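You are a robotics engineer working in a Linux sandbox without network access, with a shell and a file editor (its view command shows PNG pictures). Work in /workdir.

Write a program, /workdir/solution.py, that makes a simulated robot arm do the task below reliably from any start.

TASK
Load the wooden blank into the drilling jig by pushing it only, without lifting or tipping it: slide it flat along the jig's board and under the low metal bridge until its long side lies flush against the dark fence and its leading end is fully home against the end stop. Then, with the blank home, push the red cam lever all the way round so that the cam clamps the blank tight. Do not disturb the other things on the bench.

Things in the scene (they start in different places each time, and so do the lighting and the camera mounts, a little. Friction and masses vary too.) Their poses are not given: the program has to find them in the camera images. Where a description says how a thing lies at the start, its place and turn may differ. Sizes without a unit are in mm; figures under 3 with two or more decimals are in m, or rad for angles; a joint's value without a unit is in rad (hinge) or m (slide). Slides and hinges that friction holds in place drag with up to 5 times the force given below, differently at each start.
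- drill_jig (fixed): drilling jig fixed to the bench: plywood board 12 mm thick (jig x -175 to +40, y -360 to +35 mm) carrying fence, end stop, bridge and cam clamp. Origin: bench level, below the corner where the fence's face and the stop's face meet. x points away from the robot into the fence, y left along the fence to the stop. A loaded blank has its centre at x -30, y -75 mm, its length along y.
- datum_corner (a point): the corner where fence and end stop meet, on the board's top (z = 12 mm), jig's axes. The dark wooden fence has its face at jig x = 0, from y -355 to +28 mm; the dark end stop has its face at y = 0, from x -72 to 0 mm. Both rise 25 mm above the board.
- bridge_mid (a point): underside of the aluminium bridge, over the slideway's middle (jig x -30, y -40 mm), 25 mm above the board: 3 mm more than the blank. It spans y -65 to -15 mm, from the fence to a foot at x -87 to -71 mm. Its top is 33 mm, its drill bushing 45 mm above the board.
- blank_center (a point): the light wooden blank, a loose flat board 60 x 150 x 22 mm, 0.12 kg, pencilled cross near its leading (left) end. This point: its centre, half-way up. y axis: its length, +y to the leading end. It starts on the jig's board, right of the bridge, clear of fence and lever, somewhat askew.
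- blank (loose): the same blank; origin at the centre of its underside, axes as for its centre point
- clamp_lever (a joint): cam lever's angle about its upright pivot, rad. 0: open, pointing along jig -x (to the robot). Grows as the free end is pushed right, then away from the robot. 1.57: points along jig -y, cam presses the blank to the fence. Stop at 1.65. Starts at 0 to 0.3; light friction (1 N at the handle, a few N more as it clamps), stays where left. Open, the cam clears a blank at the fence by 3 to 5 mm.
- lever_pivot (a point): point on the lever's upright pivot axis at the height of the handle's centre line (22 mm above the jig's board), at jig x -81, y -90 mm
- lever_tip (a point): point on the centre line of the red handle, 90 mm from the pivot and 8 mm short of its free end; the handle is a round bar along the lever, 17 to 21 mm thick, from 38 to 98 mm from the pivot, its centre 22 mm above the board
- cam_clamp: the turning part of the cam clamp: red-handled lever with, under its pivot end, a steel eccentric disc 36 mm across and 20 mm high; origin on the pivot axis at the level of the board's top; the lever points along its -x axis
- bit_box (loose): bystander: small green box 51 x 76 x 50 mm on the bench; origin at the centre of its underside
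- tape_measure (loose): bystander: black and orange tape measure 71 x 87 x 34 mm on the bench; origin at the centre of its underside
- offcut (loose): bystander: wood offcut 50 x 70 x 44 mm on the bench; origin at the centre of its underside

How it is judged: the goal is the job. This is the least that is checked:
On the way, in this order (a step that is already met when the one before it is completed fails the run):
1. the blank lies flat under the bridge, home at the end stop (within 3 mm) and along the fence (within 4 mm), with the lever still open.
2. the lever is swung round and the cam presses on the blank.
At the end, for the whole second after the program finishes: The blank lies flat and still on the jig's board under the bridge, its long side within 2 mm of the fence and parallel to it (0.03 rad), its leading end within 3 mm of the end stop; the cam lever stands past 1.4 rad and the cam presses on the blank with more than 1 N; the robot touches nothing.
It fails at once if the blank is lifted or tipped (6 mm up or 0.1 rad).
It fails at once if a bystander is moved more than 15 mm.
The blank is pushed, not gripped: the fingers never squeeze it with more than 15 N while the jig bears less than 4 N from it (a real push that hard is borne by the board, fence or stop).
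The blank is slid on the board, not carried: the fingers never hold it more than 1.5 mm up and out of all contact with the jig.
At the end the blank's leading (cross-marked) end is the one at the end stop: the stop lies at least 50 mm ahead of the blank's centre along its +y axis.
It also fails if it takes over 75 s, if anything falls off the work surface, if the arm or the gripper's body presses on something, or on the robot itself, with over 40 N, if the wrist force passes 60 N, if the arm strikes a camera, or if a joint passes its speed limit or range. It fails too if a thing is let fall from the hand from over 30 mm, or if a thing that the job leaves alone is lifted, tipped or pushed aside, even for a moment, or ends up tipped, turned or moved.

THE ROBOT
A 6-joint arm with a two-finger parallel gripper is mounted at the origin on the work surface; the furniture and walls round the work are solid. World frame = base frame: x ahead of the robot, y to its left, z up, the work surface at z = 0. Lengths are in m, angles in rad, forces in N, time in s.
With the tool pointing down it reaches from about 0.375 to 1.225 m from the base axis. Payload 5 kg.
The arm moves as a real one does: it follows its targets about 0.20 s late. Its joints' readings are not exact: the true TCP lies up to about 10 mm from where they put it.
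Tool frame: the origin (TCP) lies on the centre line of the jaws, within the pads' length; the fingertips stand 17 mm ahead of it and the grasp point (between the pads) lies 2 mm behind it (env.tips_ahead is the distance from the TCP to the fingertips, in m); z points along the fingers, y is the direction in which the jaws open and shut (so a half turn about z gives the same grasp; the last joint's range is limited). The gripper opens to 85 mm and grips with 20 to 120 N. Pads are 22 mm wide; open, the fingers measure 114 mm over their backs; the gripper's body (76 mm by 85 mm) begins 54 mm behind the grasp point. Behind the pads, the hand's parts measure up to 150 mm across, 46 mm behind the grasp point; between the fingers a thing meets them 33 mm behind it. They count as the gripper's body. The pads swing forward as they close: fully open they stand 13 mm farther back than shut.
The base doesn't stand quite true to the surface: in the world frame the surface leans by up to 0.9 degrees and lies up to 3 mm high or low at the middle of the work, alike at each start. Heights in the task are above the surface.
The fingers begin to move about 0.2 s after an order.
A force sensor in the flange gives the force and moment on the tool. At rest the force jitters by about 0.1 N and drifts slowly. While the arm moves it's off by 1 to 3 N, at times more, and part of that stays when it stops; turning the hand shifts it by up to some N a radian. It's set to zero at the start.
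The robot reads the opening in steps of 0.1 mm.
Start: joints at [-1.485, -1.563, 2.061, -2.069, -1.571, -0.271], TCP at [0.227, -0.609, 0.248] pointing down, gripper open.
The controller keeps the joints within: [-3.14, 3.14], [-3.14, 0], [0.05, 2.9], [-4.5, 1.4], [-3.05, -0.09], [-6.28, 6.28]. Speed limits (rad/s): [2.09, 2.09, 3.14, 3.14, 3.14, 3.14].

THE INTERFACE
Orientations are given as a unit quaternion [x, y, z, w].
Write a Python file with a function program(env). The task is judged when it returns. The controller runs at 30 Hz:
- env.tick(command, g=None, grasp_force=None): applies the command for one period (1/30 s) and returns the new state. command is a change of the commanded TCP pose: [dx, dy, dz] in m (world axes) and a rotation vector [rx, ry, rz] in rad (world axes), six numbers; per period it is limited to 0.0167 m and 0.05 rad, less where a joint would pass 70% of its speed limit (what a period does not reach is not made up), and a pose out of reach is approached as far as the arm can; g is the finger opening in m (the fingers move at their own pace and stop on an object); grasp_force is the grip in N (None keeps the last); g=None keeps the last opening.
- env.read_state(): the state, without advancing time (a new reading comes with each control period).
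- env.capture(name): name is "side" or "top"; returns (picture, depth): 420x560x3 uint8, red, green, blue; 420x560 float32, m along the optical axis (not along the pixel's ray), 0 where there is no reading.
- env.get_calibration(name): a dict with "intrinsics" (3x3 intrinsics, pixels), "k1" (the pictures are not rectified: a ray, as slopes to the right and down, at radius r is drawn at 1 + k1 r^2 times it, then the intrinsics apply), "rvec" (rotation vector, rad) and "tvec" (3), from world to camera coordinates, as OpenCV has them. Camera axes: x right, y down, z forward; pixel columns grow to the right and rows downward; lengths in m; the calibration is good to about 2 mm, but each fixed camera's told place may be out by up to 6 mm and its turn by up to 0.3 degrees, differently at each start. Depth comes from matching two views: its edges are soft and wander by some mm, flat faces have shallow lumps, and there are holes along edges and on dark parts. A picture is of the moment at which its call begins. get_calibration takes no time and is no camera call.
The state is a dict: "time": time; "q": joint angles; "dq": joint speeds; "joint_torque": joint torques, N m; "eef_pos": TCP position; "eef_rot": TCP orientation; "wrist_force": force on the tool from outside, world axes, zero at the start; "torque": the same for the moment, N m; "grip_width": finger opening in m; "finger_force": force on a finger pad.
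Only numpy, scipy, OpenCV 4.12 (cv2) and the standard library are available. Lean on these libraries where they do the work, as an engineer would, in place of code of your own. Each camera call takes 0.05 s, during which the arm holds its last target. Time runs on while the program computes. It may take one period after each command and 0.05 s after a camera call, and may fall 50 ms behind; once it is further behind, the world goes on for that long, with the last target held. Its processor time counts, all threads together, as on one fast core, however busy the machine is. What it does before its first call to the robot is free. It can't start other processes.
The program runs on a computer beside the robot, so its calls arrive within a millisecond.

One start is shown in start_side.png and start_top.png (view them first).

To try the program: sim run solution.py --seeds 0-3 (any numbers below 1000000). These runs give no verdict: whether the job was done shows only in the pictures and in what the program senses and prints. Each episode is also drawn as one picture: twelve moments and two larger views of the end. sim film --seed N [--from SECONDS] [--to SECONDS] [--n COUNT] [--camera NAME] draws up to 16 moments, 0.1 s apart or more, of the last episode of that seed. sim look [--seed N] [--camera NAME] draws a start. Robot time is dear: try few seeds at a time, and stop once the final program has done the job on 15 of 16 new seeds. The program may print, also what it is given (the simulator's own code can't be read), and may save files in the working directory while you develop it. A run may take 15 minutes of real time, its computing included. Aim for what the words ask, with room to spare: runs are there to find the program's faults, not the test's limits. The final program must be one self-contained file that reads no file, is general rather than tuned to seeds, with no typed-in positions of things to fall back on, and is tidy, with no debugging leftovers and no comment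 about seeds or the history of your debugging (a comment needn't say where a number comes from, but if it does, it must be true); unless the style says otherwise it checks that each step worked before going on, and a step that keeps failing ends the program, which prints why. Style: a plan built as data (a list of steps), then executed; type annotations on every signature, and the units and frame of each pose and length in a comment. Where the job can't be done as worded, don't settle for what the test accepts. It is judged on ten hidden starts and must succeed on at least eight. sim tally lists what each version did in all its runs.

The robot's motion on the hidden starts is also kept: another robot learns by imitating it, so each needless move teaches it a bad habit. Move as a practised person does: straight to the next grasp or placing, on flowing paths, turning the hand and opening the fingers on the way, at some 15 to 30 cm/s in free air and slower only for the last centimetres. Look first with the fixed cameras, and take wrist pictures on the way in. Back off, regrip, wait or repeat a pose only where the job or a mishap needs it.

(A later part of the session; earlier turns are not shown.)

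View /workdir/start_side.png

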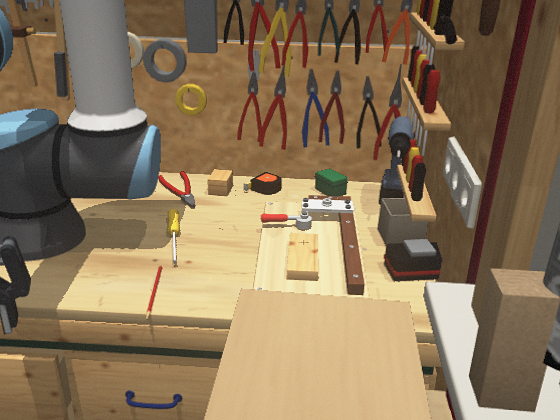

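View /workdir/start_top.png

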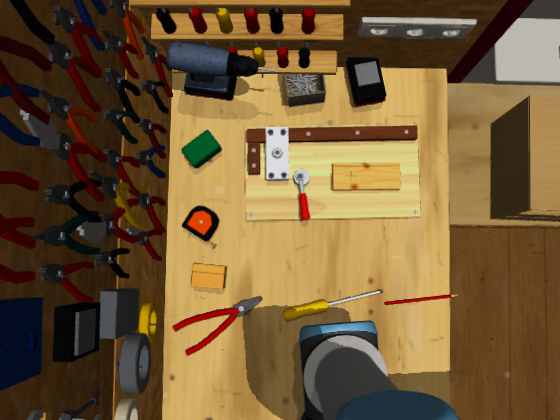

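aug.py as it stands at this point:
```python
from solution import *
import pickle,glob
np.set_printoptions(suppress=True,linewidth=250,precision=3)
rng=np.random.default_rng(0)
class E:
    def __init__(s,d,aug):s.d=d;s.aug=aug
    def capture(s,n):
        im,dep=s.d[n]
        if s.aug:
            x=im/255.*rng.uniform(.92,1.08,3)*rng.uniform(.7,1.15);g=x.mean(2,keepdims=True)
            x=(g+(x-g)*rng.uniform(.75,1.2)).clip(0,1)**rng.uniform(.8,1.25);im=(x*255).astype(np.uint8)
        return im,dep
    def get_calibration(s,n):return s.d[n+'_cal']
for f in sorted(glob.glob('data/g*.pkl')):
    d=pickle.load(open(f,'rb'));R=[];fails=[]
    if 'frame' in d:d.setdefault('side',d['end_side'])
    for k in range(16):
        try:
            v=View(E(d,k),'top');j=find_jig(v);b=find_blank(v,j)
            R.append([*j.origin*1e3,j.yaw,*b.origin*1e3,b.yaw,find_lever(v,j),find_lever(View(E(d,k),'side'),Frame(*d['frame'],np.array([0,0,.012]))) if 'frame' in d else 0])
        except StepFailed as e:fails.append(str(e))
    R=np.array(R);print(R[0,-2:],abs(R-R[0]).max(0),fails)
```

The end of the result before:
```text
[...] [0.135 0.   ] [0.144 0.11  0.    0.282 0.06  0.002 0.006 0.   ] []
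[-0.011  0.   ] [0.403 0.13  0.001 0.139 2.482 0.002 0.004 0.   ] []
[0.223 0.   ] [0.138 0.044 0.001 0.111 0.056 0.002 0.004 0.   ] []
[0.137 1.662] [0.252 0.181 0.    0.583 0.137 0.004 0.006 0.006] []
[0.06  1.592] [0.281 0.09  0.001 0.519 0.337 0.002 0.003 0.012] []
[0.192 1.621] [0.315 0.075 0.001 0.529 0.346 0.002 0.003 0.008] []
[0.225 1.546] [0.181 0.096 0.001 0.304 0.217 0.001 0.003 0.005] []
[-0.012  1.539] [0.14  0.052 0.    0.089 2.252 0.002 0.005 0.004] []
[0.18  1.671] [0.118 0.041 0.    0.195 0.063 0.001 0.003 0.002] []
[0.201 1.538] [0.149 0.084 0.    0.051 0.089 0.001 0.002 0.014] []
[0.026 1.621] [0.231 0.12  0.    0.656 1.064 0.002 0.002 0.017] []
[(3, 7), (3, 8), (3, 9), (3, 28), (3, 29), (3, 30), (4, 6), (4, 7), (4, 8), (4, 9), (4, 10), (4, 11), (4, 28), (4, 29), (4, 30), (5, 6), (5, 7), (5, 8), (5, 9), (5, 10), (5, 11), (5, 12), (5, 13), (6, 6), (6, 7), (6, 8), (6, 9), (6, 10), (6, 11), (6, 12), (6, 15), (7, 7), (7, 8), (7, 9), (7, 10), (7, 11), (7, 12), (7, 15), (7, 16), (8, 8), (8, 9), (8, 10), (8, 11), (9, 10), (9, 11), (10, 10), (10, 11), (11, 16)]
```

```bash
cd /workdir; cat solution.py > t4.py; cat >> t4.py <<'E'

_c=Hand.command;_done=[]
def _cmd(s,p,o=None):
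    _c(s,p,o)
    if not _done and o==0.0 and p[0]>-.045 and p[1]>-.265:
        _done.append(1);s.recoil(np.array([0,1.,0]),.008);raise StepFailed('injected')
Hand.command=_cmd
E
sim run t4.py --seeds 9; cat solution.py
```

```text
seed 9: stopped at 16.94 s: the force at the wrist passed 60 N (16.94 s, 0.23 s of it while the program computed)
  peaks (forces smoothed over 0.04 s; joint_speed as a share of its limit): {'wrist_N': 61.8, 'joint_speed': 0.29}
  printed:
    look: blank at jig [ -79. -207.] mm, +0.45 rad askew; lever at -0.02 rad
    push the blank to the fence: fence felt -2.2 mm from where it was seen
    slide the blank home: failed, injected
    slide the blank home: end stop felt -5.4 mm from where it was seen
seed 9 drawn, picture: /workdir/pics/film_16_9.png
1 run
"""Load the blank into the drilling jig by pushing, then close the cam clamp.

Units are m, rad, N and s throughout. Frames:
  world  the robot's base frame.
  jig    origin on the board's top in the corner of fence and end stop;
         x into the fence, y along the fence to the stop, z up.
  blank  origin at the blank's centre, y along its length to the leading end.

The top camera places everything to a centimetre or two. The pushes against fence
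and end stop then show by touch where the jig is for the arm, and the lever is
worked from that.
"""
from __future__ import annotations

from dataclasses import dataclass, replace
from typing import Any, Callable, Sequence

import cv2
import numpy as np
from scipy import interpolate, ndimage, optimize
from scipy.spatial.transform import Rotation

Array = np.ndarray

# Sizes of the things (m; jig frame unless stated).
BOARD_THICKNESS = 0.012
FENCE_HEIGHT = 0.025
FENCE_WIDTH = 0.028
FENCE_END_Y = -0.355
STOP_END_X = -0.072
BRIDGE_NEAR_Y = -0.065
BLANK_WIDTH, BLANK_LENGTH, BLANK_HEIGHT = 0.060, 0.150, 0.022
PIVOT = np.array([-0.081, -0.090])
HANDLE_HEIGHT = 0.022  # its centre line
HANDLE_RADIUS = 0.009
LEVER_LENGTH = 0.098  # from the pivot


class StepFailed(Exception):
    """A step did not have the effect it should have."""


def turn(xy: Any, angle: float) -> Array:
    """Rotate points (..., 2) about the upright axis by angle (rad)."""
    c, s = np.cos(angle), np.sin(angle)
    return np.asarray(xy) @ np.array([[c, s], [-s, c]])


# ---------------------------------------------------------------- seeing

class View:
    """One picture of a fixed camera, with the world position of its pixels."""

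    def __init__(self, env: Any, name: str) -> None:
        picture, depth = env.capture(name)
        calibration = env.get_calibration(name)
        self.rgb = (picture.astype(np.float32) + 1) / 256
        hue, self.saturation, self.brightness = cv2.split(cv2.cvtColor(self.rgb, cv2.COLOR_RGB2HSV))
        self.hue = (hue + 180) % 360 - 180  # degrees: red 0, yellow 60
        self.lens = (calibration["intrinsics"], np.array([calibration["k1"], 0, 0, 0]))
        self.mount = (calibration["rvec"], calibration["tvec"])  # rad, m; world to camera
        pixels = np.indices(depth.shape, np.float32)[::-1].transpose(1, 2, 0)
        slopes = cv2.undistortPoints(pixels.reshape(-1, 1, 2), *self.lens).reshape(pixels.shape)
        in_camera = np.dstack([slopes * depth[..., None], depth])
        self.points = (in_camera - self.mount[1]) @ cv2.Rodrigues(self.mount[0])[0]  # m, world
        self.valid = depth > 0

    def ratio(self, channel: int) -> Array:
        """A colour channel as a share of red, which shadows hardly change."""
        return self.rgb[..., channel] / self.rgb[..., 0]

    def sample(self, image: Array, points: Array) -> Array:
        """Values of a one-channel image at points (n, 3; m, world)."""
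        pixels = cv2.projectPoints(points, *self.mount, *self.lens)[0].reshape(-1, 2)
        return ndimage.map_coordinates(image, pixels.T[::-1], order=1, mode="nearest")


@dataclass(frozen=True)
class Frame:
    """A frame that lies flat on the jig's board."""
    origin: Array  # (x, y), m, world
    yaw: float  # rad, about world z
    board: Array  # the board's top is z = board . (x, y, 1); m, world

    def to_world(self, xy: Any, height: float) -> Array:
        """World position (m) of points (..., 2) of this frame at a height above the board."""
        flat = self.origin + turn(xy, self.yaw)
        z = flat @ self.board[:2] + self.board[2] + height
        return np.concatenate([flat, np.asarray(z)[..., None]], axis=-1)

    def from_world(self, points: Array) -> Array:
        """Position (x, y, height above the board; m) in this frame of world points (..., 3)."""
        flat = points[..., :2]
        height = points[..., 2] - flat @ self.board[:2] - self.board[2]
        return np.concatenate([turn(flat - self.origin, -self.yaw), height[..., None]], axis=-1)


def find_board_plane(view: View) -> Array:
    """Plane of the board's top (see Frame.board), from a robust fit to the bench round it."""
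    points = view.points[view.valid & (np.abs(view.points[..., 2]) < 0.025)][::25]
    design = np.column_stack([points[:, :2], np.ones(len(points))])
    fit = optimize.least_squares(lambda plane: design @ plane - points[:, 2], np.zeros(3),
                                 lambda plane: design, loss="cauchy", f_scale=0.003)
    return fit.x + [0, 0, BOARD_THICKNESS]


def find_bar(view: View, mask: Array, board: Array, size: tuple[float, float], name: str) -> Frame:
    """Centre frame (y lengthwise, to the left) of the patch of mask nearest in size (width, length; m)."""
    mask = mask & view.valid
    # Fill the holes left by screws and knots, then drop the thin fringes along depth edges.
    solid = ndimage.binary_opening(ndimage.binary_closing(mask, np.ones((5, 5))), np.ones((7, 7)))
    count, labels, stats, _ = cv2.connectedComponentsWithStats(solid.astype(np.uint8))
    best, best_misfit = None, 0.05  # m
    for label in range(1, count):
        if stats[label, cv2.CC_STAT_AREA] < 400:
            continue
        flat = view.points[(labels == label) & mask][:, :2]
        centre, sides, degrees = cv2.minAreaRect(flat.astype(np.float32))
        misfit = np.abs(np.sort(sides) - size).sum()
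        if misfit < best_misfit:
            yaw = np.radians(degrees) + (np.pi / 2 if sides[0] > sides[1] else 0.0)
            best = Frame(np.array(centre), (yaw + np.pi / 2) % np.pi - np.pi / 2, board)
            best_misfit = misfit
    if best is None:
        raise StepFailed(f"the {name} is not to be seen")
    return best


def snap_to_edges(view: View, image: Array, guess: Frame, outline: Sequence[tuple], height: float) -> Frame:
    """Refine a frame so that an outline lies on the edge of a dark patch of image.

    The outline is a list of (start, end) points (m, in that frame), anticlockwise
    round the patch, at a height (m) above the board.
    """
    spots, normals = [], []
    for start, end in np.array(outline):
        length = np.linalg.norm(end - start)
        count = int(length / 0.004)
        spots.append(np.linspace(start, end, count + 2)[1:-1])
        normals.append(np.tile(turn((end - start) / length, -np.pi / 2), (count, 1)))
    spots, normals = np.vstack(spots), np.vstack(normals)

    def moved(change: Array) -> Frame:
        return replace(guess, origin=guess.origin + change[:2], yaw=guess.yaw + 10 * change[2])

    def cost(change: Array, smooth: Array, reach: float) -> float:
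        both_sides = np.vstack([spots - reach * normals, spots + reach * normals])
        inner, outer = view.sample(smooth, moved(change).to_world(both_sides, height)).reshape(2, -1)
        return float(np.mean(inner - outer))

    change = np.zeros(3)
    for blur, reach in ((2.0, 0.005), (0.7, 0.002)):  # pixels, m
        simplex = change + reach * np.vstack([np.zeros(3), np.eye(3)])
        change = optimize.minimize(cost, change, (cv2.GaussianBlur(image, (0, 0), blur), reach),
                                   "Nelder-Mead", options={"initial_simplex": simplex, "xatol": 1e-4}).x
    return moved(change)


def find_jig(view: View) -> Frame:
    """The jig frame, from the dark fence and end stop."""
    board = find_board_plane(view)
    height = Frame(np.zeros(2), 0.0, board).from_world(view.points)[..., 2]
    bench_brightness = np.median(view.brightness[view.valid & (np.abs(height) < 0.02)])
    dark_wood = ((np.abs(view.hue) < 34) & (view.brightness < 0.85 * bench_brightness)
                 & (height > 0.008) & (height < 0.045))
    bar = find_bar(view, dark_wood, board, (FENCE_WIDTH, BRIDGE_NEAR_Y - FENCE_END_Y), "fence")
    corner = bar.to_world([-FENCE_WIDTH / 2, -(BRIDGE_NEAR_Y + FENCE_END_Y) / 2], 0.0)
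    w = FENCE_WIDTH
    outline = [((0, FENCE_END_Y), (w, FENCE_END_Y)), ((w, FENCE_END_Y), (w, BRIDGE_NEAR_Y)),
               ((w, w), (STOP_END_X, w)), ((STOP_END_X, 0), (0, 0))]
    return snap_to_edges(view, view.ratio(1), replace(bar, origin=corner[:2]), outline, FENCE_HEIGHT)


def find_blank(view: View, jig: Frame) -> Frame:
    """The blank frame, for a blank lying in the open on the board."""
    x, y, height = np.moveaxis(jig.from_world(view.points), -1, 0)
    on_board = (x > -0.19) & (x < -0.008) & (y > -0.38) & (y < BRIDGE_NEAR_Y)
    light_wood = (view.hue > 20) & (view.saturation > 0.25)
    raised = on_board & light_wood & (height > BLANK_HEIGHT / 2)
    guess = find_bar(view, raised, jig.board, (BLANK_WIDTH, BLANK_LENGTH), "blank")
    corners = np.array([[1, -1], [1, 1], [-1, 1], [-1, -1]]) * [BLANK_WIDTH / 2, BLANK_LENGTH / 2]
    outline = list(zip(corners, np.roll(corners, -1, axis=0)))
    return snap_to_edges(view, view.ratio(2), guess, outline, BLANK_HEIGHT)


def find_lever(view: View, jig: Frame) -> float:
    """The lever's angle (rad), from where its red handle lies about the pivot."""
    red = view.valid & (np.abs(view.hue) < 17) & (view.saturation > 0.4)
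    x, y, height = (jig.from_world(view.points[red]) - [*PIVOT, HANDLE_HEIGHT]).T
    handle = (np.hypot(x, y) < LEVER_LENGTH + 0.02) & (x < 0.04) & (y < 0.03) & (np.abs(height) < 0.03)
    if handle.sum() < 15:
        raise StepFailed("the red handle is not to be seen")
    return float(np.arctan2(-np.median(y[handle]), -np.median(x[handle])))


# ---------------------------------------------------------------- moving

PERIOD = 1 / 30  # s
ARM_LAG = 0.2  # s
ACCELERATION = 0.6  # m/s^2, along and across the path
FREE_SPEED, NEAR_SPEED, PUSH_SPEED = 0.28, 0.16, 0.09  # m/s
FEEL_SPEED, CLAMP_SPEED = 0.015, 0.008  # m/s; slow, since the arm is stiff and stops late
SETTLING = 0.3  # s: nearing a contact, the speed is the distance left over this time
TOUCH_FORCE, CLAMP_FORCE, BUMP_FORCE = 6.0, 18.0, 18.0  # N


class Hand:
    """Moves the downward-pointing hand.

    A pose is (x, y, height, yaw) in self.frame: the place of the shut fingertips (m)
    and the turn of the hand (rad); at yaw 0 the jaws open along the frame's y.
    """

    def __init__(self, env: Any, frame: Frame) -> None:
        self.env = env
        self.frame = frame
        self.state = env.read_state()
        self.target = self.pose()  # last commanded pose
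        self.speed = 0.0  # m/s, last commanded
        self.forces = [self.state["wrist_force"]]  # N, world; one per period

    def pose(self) -> Array:
        """The pose as the joints report it."""
        tool = Rotation.from_quat(self.state["eef_rot"]).as_matrix()
        tips = self.state["eef_pos"] + self.env.tips_ahead * tool[:, 2]
        return np.append(self.frame.from_world(tips), np.arctan2(tool[1, 0], tool[0, 0]) - self.frame.yaw)

    def set_frame(self, frame: Frame) -> None:
        """Work in another frame from now on; the hand does not move."""
        tips = self.frame.to_world(self.target[:2], self.target[2])
        self.target = np.append(frame.from_world(tips), self.target[3] + self.frame.yaw - frame.yaw)
        self.frame = frame

    def shift_frame(self, error: Sequence[float]) -> None:
        """Correct the frame by an error (x, y; m, in that frame) that a touch has shown."""
        self.set_frame(replace(self.frame, origin=self.frame.origin + turn(error, self.frame.yaw)))

    def command(self, pose: Array, opening: float | None = None) -> None:
        """Command a pose, and perhaps a finger opening (m), for one period."""
        step = self.frame.to_world(pose[:2], pose[2]) - self.frame.to_world(self.target[:2], self.target[2])
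        self.state = self.env.tick([*step, 0.0, 0.0, pose[3] - self.target[3]], opening)
        self.target = pose
        self.speed = float(np.linalg.norm(step)) / PERIOD
        self.forces.append(self.state["wrist_force"])

    def recent_force(self) -> Array:
        """The sensor's level (N, world) over the last half second; it shifts as the hand moves."""
        return np.median(self.forces[-15:], axis=0)

    def recoil(self, direction: Array, distance: float) -> None:
        """Stop at a contact met along direction (unit vector, own frame) and give way by distance (m)."""
        self.command(np.append(self.pose()[:3] - distance * direction, self.target[3]))
        self.speed = 0.0

    def glide(self, poses: Sequence[Any], speeds: Sequence[float], end_speed: float = 0.0,
              opening: float | None = None) -> None:
        """Flow through poses, rounding the corners, at speeds (m/s; one for each leg).

        With an end_speed (m/s) the move tapers into the feel that follows it.
        The fingers go to opening (m) on the way.
        """
        corners = np.vstack([self.target, *poses])
        legs = len(poses)
        degree = min(2, legs)
        knots = np.r_[[0.0] * degree, np.linspace(0, 1, legs + 2 - degree), [1.0] * degree]
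        blend = interpolate.BSpline(knots, np.eye(legs + 1), degree)(np.linspace(0, 1, 400))
        path = blend @ corners
        steps = np.diff(path[:, :3], axis=0)
        lengths = np.linalg.norm(steps, axis=1) + 1e-9
        along = np.r_[0.0, np.cumsum(lengths)]
        headings = steps / lengths[:, None]
        bend = np.linalg.norm(np.gradient(headings, axis=0), axis=1) / lengths + 1e-6  # 1/m

        # The fastest speeds that keep within the legs' limits and the acceleration.
        limit = np.minimum(blend @ np.r_[speeds[0], speeds], np.sqrt(ACCELERATION / np.r_[bend, bend[-1]]))
        if end_speed > 0:
            limit = np.minimum(limit, end_speed + (along[-1] - along) / SETTLING)
        limit[0], limit[-1] = self.speed, end_speed
        gain = 2 * ACCELERATION * along
        squared = np.minimum(np.minimum.accumulate(limit ** 2 - gain) + gain,
                             np.minimum.accumulate((limit ** 2 + gain)[::-1])[::-1] - gain)
        speed = np.sqrt(np.maximum(squared, 1e-8))
        times = np.r_[0.0, np.cumsum(2 * lengths / (speed[1:] + speed[:-1]))]

        moments = np.linspace(0, times[-1], int(np.ceil(times[-1] / PERIOD)) + 1)[1:]
        for moment, pose in zip(moments, interpolate.make_interp_spline(times, path, k=1)(moments)):
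            self.command(pose, opening)
            # Early on, the force of the touch before this move is still dying away.
            if moment > 2 * ARM_LAG and np.linalg.norm(self.forces[-1] - self.recent_force()) > BUMP_FORCE:
                self.recoil(headings[np.searchsorted(times, moment - ARM_LAG) - 1], 0.008)
                raise StepFailed("the hand met something on its way")

    def feel(self, direction: Any, distance: float, speed: float, force: float = TOUCH_FORCE,
             level: Array | None = None) -> Array:
        """Creep along direction (unit vector, own frame) until it takes force (N); return the pose there.

        It goes distance (m) at most, at speed (m/s), and eases off after the touch.
        level (N, world) is the sensor's reading with nothing touched; by default, the recent one.
        """
        direction = np.array(direction, float)
        in_world = np.append(turn(direction[:2], self.frame.yaw), direction[2])
        level = self.recent_force() if level is None else level
        for _ in range(int(distance / speed / PERIOD)):
            self.command(self.target + np.append(direction * speed * PERIOD, 0.0))
            if (level - self.forces[-1]) @ in_world > force:
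                touched = self.pose()
                self.recoil(direction, 0.004)
                return touched
        raise StepFailed("the hand felt nothing where it should have")

    def settle(self) -> None:
        """Let the arm catch up with its target."""
        for _ in range(round(1.5 * ARM_LAG / PERIOD)):
            self.command(self.target)


# ---------------------------------------------------------------- the job

PAD_HALF_WIDTH = 0.011  # m, across the jaws
FINGER_THICKNESS = 0.013  # m, along the jaws
FORK_OPENING = 0.050  # m: two fingers this far apart push the blank without spinning it
# Heights of the shut fingertips above the board (m). Aiming half-way up the blank
# leaves room both ways for the arm's error.
PUSH_HEIGHT, LEVER_PUSH_HEIGHT, CLEAR_HEIGHT, TRAVEL_HEIGHT = BLANK_HEIGHT / 2, 0.014, 0.065, 0.130
DOUBT = 0.018  # m by which camera and arm may disagree before a touch
LEVER_ARM = 0.078  # m from the pivot to where the handle is pushed
LEVER_OPEN, LEVER_TIGHT, LEVER_NEAR_STOP = 0.45, 1.55, 1.60  # rad
SIDE_VIEW_DOUBT = 0.25  # rad by which the side camera may misjudge the lever


@dataclass
class Job:
    """The robot, and what is known of the scene (jig frame)."""
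    env: Any
    hand: Hand | None = None
    blank_xy: Array | None = None  # m, its centre before it is pushed
    blank_yaw: float = 0.0  # rad
    lever: float = 0.0  # rad, before it is pushed


def look(job: Job) -> str:
    """Find jig, blank and lever with the top camera."""
    view = View(job.env, "top")
    jig = find_jig(view)
    blank = find_blank(view, jig)
    job.blank_xy = turn(blank.origin - jig.origin, -jig.yaw)
    job.blank_yaw = blank.yaw - jig.yaw
    job.lever = find_lever(view, jig)
    if job.lever > LEVER_OPEN:
        raise StepFailed(f"the lever is not open ({job.lever:.2f} rad)")
    # The bench lies at world z = 0 more nearly than the camera can tell.
    jig = replace(jig, board=np.array([0.0, 0.0, BOARD_THICKNESS]))
    job.hand = job.hand or Hand(job.env, jig)
    job.hand.set_frame(jig)
    return (f"blank at jig {np.round(1000 * job.blank_xy)} mm, {job.blank_yaw:+.2f} rad askew; "
            f"lever at {job.lever:.2f} rad")


def push_to_fence(job: Job) -> str:
    """Come down beside the blank and push it across, squaring it, until the fence bears it."""
    hand, yaw = job.hand, job.blank_yaw
    flush_x = -BLANK_WIDTH - PAD_HALF_WIDTH
    start = job.blank_xy + turn([-BLANK_WIDTH / 2 - PAD_HALF_WIDTH - DOUBT - 0.010, 0.0], yaw)
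    end = np.array([flush_x - DOUBT, job.blank_xy[1]])
    hand.glide([[*start, TRAVEL_HEIGHT, yaw], [*start, PUSH_HEIGHT, yaw],
                [*(start + (end - start) / 4), PUSH_HEIGHT, yaw], [*end, PUSH_HEIGHT, 0.0]],
               [FREE_SPEED, NEAR_SPEED, PUSH_SPEED, PUSH_SPEED], FEEL_SPEED, FORK_OPENING)
    error = hand.feel([1, 0, 0], 2.3 * DOUBT, FEEL_SPEED)[0] - flush_x
    hand.shift_frame([error, 0.0])
    return f"fence felt {1000 * error:+.1f} mm from where it was seen"


def slide_home(job: Job) -> str:
    """Round the blank's rear corner, shutting the fingers, and push it along the fence to the stop.

    Pushing off centre, away from the fence, keeps the leading end turned into the fence,
    and a slight drift towards the fence keeps the rear end there too.
    """
    hand = job.hand
    home_y = -BLANK_LENGTH - FINGER_THICKNESS
    behind = job.blank_xy[1] - BLANK_LENGTH / 2 - FINGER_THICKNESS - DOUBT - 0.014
    middle = -BLANK_WIDTH / 2
    x, y = hand.target[:2]
    route = [(x - 0.008, y - 0.010), (x - 0.008, behind), (middle - 0.010, behind),
             (middle - 0.009, behind + 0.030), (middle - 0.004, home_y - DOUBT)]
    hand.glide([[*xy, PUSH_HEIGHT, 0.0] for xy in route],
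               [NEAR_SPEED, NEAR_SPEED, NEAR_SPEED, PUSH_SPEED, PUSH_SPEED], FEEL_SPEED, opening=0.0)
    error = hand.feel([0, 1, 0], 2.3 * DOUBT, FEEL_SPEED)[1] - home_y
    hand.shift_frame([0.0, error])
    return f"end stop felt {1000 * error:+.1f} mm from where it was seen"


def behind_handle(angle: float, height: float = LEVER_PUSH_HEIGHT) -> Array:
    """Hand pose (jig frame; height in m) with the shut fingers just touching the lever at an angle (rad)."""
    outward, forward = turn([[-1.0, 0.0], [0.0, -1.0]], angle)
    standoff = HANDLE_RADIUS + np.abs(forward) @ [PAD_HALF_WIDTH, FINGER_THICKNESS]
    return np.array([*(PIVOT + LEVER_ARM * outward - standoff * forward), height, 0.0])


def close_lever(job: Job) -> str:
    """Hop over the handle and sweep it round until it goes no further."""
    hand = job.hand
    level = np.median(hand.forces[-45:], axis=0)
    first = job.lever - 0.17
    x, y = hand.target[:2]
    hop = [[x, y - 0.006, CLEAR_HEIGHT, 0.0], behind_handle(first, CLEAR_HEIGHT), behind_handle(first)]
    sweep = [behind_handle(angle) for angle in np.linspace(job.lever, LEVER_NEAR_STOP, 9)]
    hand.glide(hop + sweep, [NEAR_SPEED, FREE_SPEED, NEAR_SPEED] + [PUSH_SPEED] * len(sweep), CLAMP_SPEED)
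    reached_x = hand.feel([1, 0, 0], 0.015, CLAMP_SPEED, CLAMP_FORCE, level)[0]
    angle = optimize.brentq(lambda a: behind_handle(a)[0] - reached_x, 1.0, 2.1)
    if angle < LEVER_TIGHT:
        raise StepFailed(f"the lever stuck at {angle:.2f} rad")
    return f"lever hard round at about {angle:.2f} rad"


def let_go(job: Job) -> str:
    """Lift the hand clear, and see with the side camera that the lever has stayed shut."""
    hand = job.hand
    x, y = hand.target[:2]
    hand.glide([[x - 0.010, y, LEVER_PUSH_HEIGHT + 0.005, 0.0], [x - 0.018, y, CLEAR_HEIGHT + 0.015, 0.0]],
               [NEAR_SPEED, NEAR_SPEED])
    hand.settle()
    angle = find_lever(View(job.env, "side"), hand.frame)
    if angle < LEVER_TIGHT - SIDE_VIEW_DOUBT:
        raise StepFailed(f"the lever is seen at only {angle:.2f} rad")
    return f"lever seen at {angle:.2f} rad"


def stand_back(job: Job) -> str:
    """After a mishap, take the hand up and out of the top camera's view of the jig."""
    hand = job.hand
    x, y, _, yaw = hand.target
    hand.glide([[x, y, TRAVEL_HEIGHT + 0.04, yaw], [-0.22, FENCE_END_Y - 0.04, TRAVEL_HEIGHT + 0.06, 0.0]],
               [NEAR_SPEED, FREE_SPEED])
    hand.settle()
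    return "clear of the jig"


@dataclass(frozen=True)
class Step:
    """An action that reports its outcome or raises StepFailed, and what to do before a second try."""
    name: str
    action: Callable[[Job], str]
    recovery: tuple[Callable[[Job], str], ...] = ()


PLAN = [
    Step("look", look),
    Step("push the blank to the fence", push_to_fence, (stand_back, look)),
    Step("slide the blank home", slide_home, (stand_back, look, push_to_fence)),
    Step("close the lever", close_lever),
    Step("let go", let_go, (close_lever,)),
]


def program(env: Any) -> None:
    """Carry out the plan; a step that fails twice ends it."""
    job = Job(env)
    for step in PLAN:
        for actions in ((step.action,), (*step.recovery, step.action)):
            try:
                outcomes = [action(job) for action in actions]
            except StepFailed as reason:
                print(f"{step.name}: failed, {reason}")
            else:
                print(f"{step.name}: {outcomes[-1]}")
                break
        else:
            print(f"Giving up: could not {step.name}.")
            return
```

```bash
cd /workdir; sim film --seed 9 --from 15.4 --to 16.94 --n 12 --camera side; sim film --seed 9 --from 3 --to 16.9 --n 16 --camera top; ls -t pics | head -3
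```

View /workdir/pics/film_16_9.png

```text
picture: /workdir/pics/part_0_9.png
picture: /workdir/pics/part_1_9.png
part_1_9.png
part_0_9.png
film_16_9.png
```

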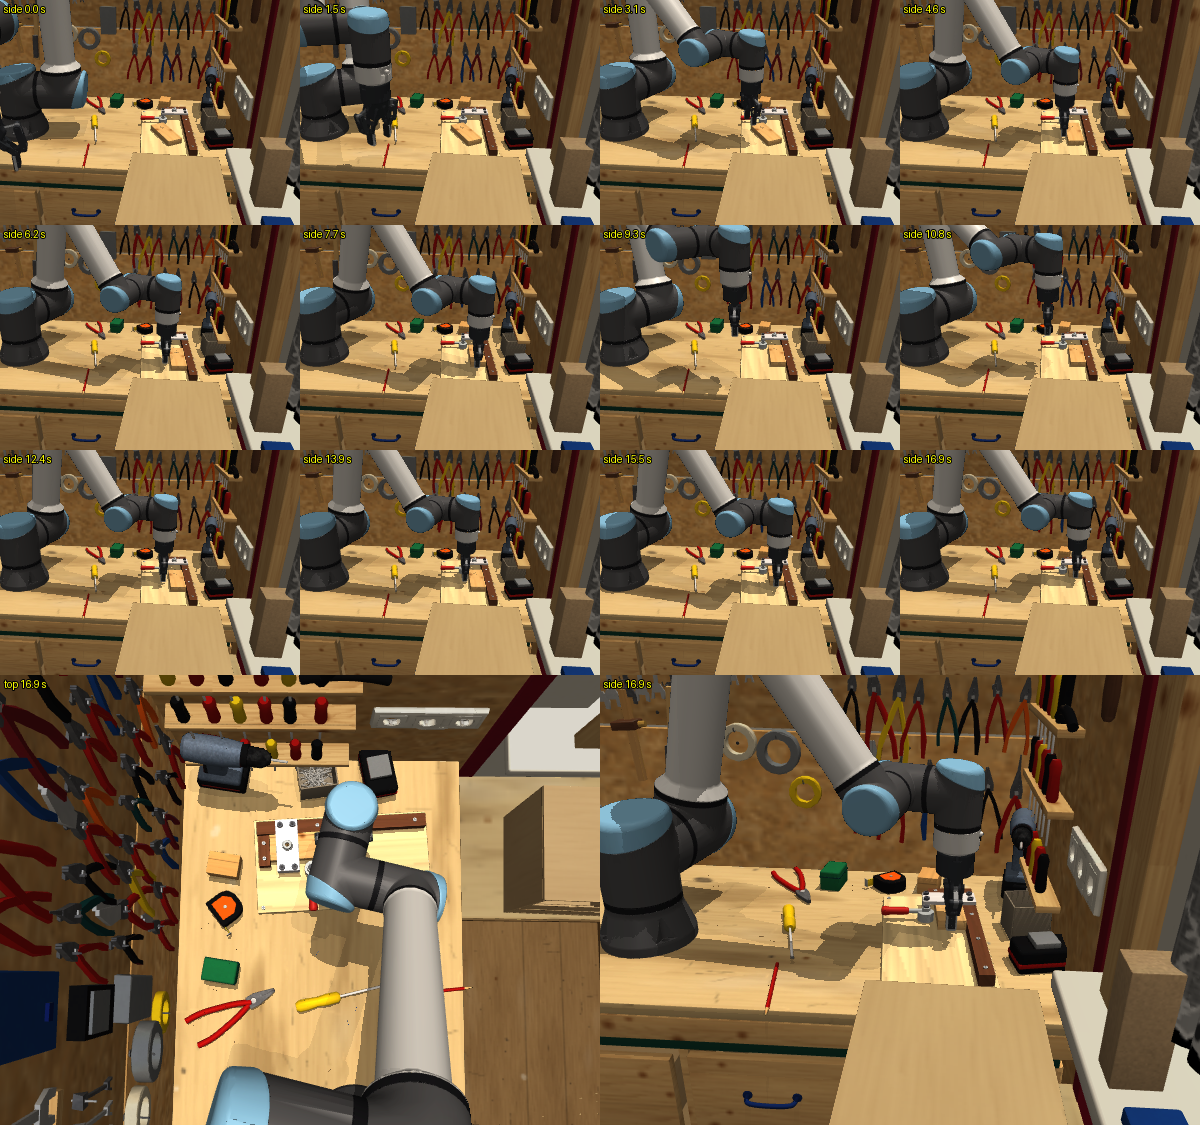

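View /workdir/pics/part_0_9.png

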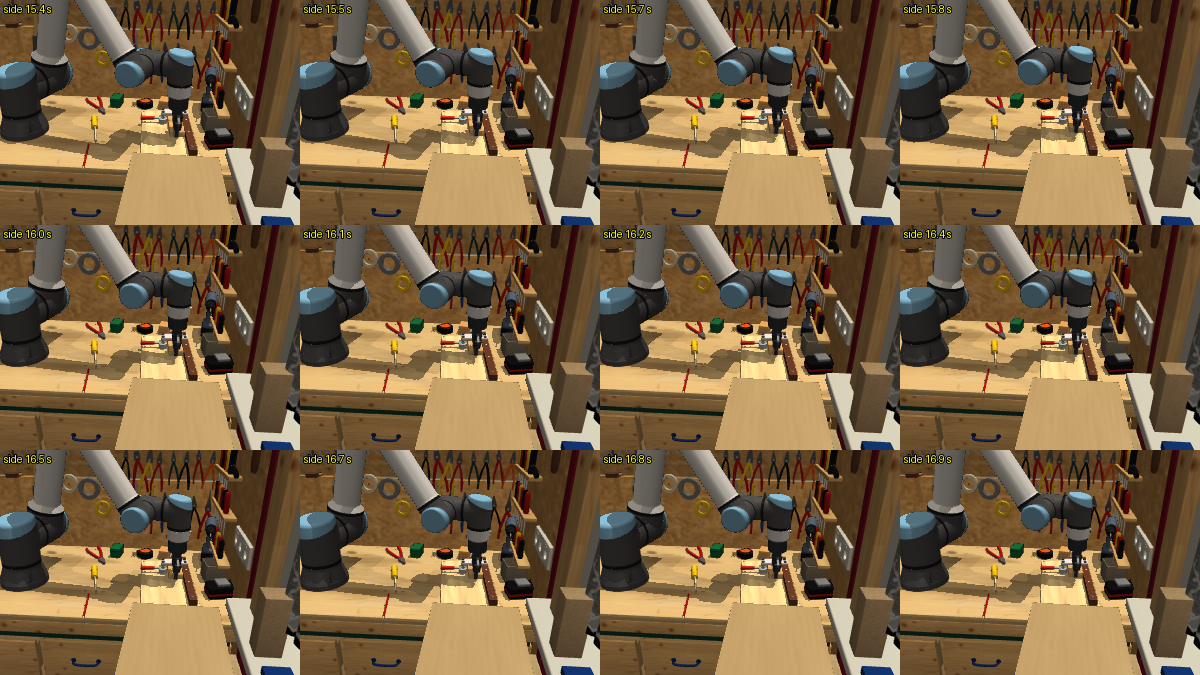

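```bash
cd /workdir; python - <<'E'
s=open('solution.py').read()
def r(a,b):
    global s
    assert s.count(a)==1,a
    s=s.replace(a,b)
r('''ARM_LAG = 0.2  # s
''','''ARM_LAG = 0.2  # s
MAX_STEP, MAX_TURN = 0.016, 0.048  # m, rad per period; the controller drops what is beyond its limits
''')
r('''        """Command a pose, and perhaps a finger opening (m), for one period."""
''','''        """Command a pose, or as much of the way as one period allows, and perhaps a finger opening (m)."""
        change = pose - self.target
        pose = self.target + change / max(1.0, np.linalg.norm(change[:3]) / MAX_STEP, abs(change[3]) / MAX_TURN)
''')
r('''        self.command(np.append(self.pose()[:3] - distance * direction, self.target[3]))
''','''        clear = np.append(self.pose()[:3] - distance * direction, self.target[3])
        while not np.allclose(self.target, clear):
            self.command(clear)
''')
r('''    def moved(change: Array) -> Frame:
''','''    def moved(change: Array) -> Frame:
        """The guess shifted by change[:2] (m, world) and turned by change[2] (m of arc at 0.1 m)."""
''')
r("guess.yaw + 10 * change[2]","guess.yaw + change[2] / 0.1")
r('''    def cost(change: Array, smooth: Array, reach: float) -> float:
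''','''    def cost(change: Array, smooth: Array, reach: float) -> float:
        """How much lighter the image is at reach (m) inside the outline than outside it."""
''')
r("    start = job.blank_xy + turn(","    # start and end: the hand's (x, y), m, jig frame\n    start = job.blank_xy + turn(")
r("    flush_x = -BLANK_WIDTH - PAD_HALF_WIDTH\n","    flush_x = -BLANK_WIDTH - PAD_HALF_WIDTH  # m, jig frame: the hand's x with the blank at the fence\n")
r("    home_y = -BLANK_LENGTH - FINGER_THICKNESS\n","    home_y = -BLANK_LENGTH - FINGER_THICKNESS  # m, jig frame: the hand's y with the blank home\n")
r("    route = [(x - 0.008","    # The hand's (x, y), m, jig frame: off the blank's side, round its corner, then along the fence.\n    route = [(x - 0.008")
r("    level = np.median(hand.forces[-45:], axis=0)\n    first = job.lever - 0.17\n","    level = np.median(hand.forces[-45:], axis=0)  # N, world\n    first = job.lever - 0.17  # rad: the fingers come down this far behind the handle\n")
r("    hop = [[x, y - 0.006","    # Hand poses (m, rad; jig frame).\n    hop = [[x, y - 0.006")
r("    hand.glide([[x - 0.010, y, LEVER","    # Hand poses (m, rad; jig frame): off the handle, then up.\n    hand.glide([[x - 0.010, y, LEVER")
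r("    hand.glide([[x, y, TRAVEL_HEIGHT + 0.04","    # Hand poses (m, rad; jig frame): straight up, then beyond the board's near right corner.\n    hand.glide([[x, y, TRAVEL_HEIGHT + 0.04")
r("    x, y, height = np.moveaxis(jig.from_world(view.points), -1, 0)\n","    x, y, height = np.moveaxis(jig.from_world(view.points), -1, 0)  # m, jig frame\n")
r("[*PIVOT, HANDLE_HEIGHT]).T\n","[*PIVOT, HANDLE_HEIGHT]).T  # m, from the pivot, jig axes\n")
r("    height = Frame(np.zeros(2), 0.0, board).from_world(view.points)[..., 2]\n","    height = Frame(np.zeros(2), 0.0, board).from_world(view.points)[..., 2]  # m above the board\n")
r("    outline = [((0, FENCE","    # The top edges that the camera sees against light wood (m, jig frame).\n    outline = [((0, FENCE")
r("optimize.brentq(lambda a: behind_handle(a)[0] - reached_x, 1.0, 2.1)","float(np.interp(reached_x, [behind_handle(a)[0] for a in angles], angles))")
r("    angle = float(np.interp(reached_x","    angles = np.linspace(1.0, 2.0, 21)  # rad\n    angle = float(np.interp(reached_x")
r('''    fit = optimize.least_squares(lambda plane: design @ plane - points[:, 2], np.zeros(3),
                                 lambda plane: design, loss="cauchy", f_scale=0.003)
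''','''
    def misfit(plane: Array) -> Array:
        """Height (m) of a plane over the points."""
        return design @ plane - points[:, 2]

    fit = optimize.least_squares(misfit, np.zeros(3), loss="cauchy", f_scale=0.003)
''')
open('solution.py','w').write(s)
E
python aug.py | head -7; (cat solution.py; tail -n 7 t4.py) > t5.py; sim run t5.py --seeds 9
```

```text
[0.139 0.   ] [0.124 0.162 0.    0.53  0.073 0.001 0.005 0.   ] []
[0.193 0.   ] [0.346 0.08  0.001 0.518 0.354 0.003 0.004 0.   ] []
[0.059 0.   ] [0.217 0.074 0.001 0.351 0.209 0.001 0.002 0.   ] []
[0.135 0.   ] [0.536 0.072 0.    0.362 0.047 0.001 0.004 0.   ] []
[-0.011  0.   ] [0.221 0.099 0.    0.089 2.469 0.002 0.004 0.   ] []
[0.223 0.   ] [0.079 0.113 0.001 0.261 0.213 0.002 0.003 0.   ] []
[0.137 1.662] [0.098 0.088 0.    0.063 0.072 0.002 0.006 0.007] []
seed 9: ran (24.26 s, 0.21 s of it while the program computed)
  peaks (forces smoothed over 0.04 s; joint_speed as a share of its limit): {'wrist_N': 28.07, 'joint_speed': 0.29}
  printed:
    look: blank at jig [ -79. -207.] mm, +0.45 rad askew; lever at -0.02 rad
    push the blank to the fence: fence felt -2.2 mm from where it was seen
    slide the blank home: failed, injected
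    slide the blank home: end stop felt -5.5 mm from where it was seen
    close the lever: lever hard round at about 1.67 rad
    let go: lever seen at 1.50 rad
seed 9 drawn, picture: /workdir/pics/film_17_9.png
1 run
```

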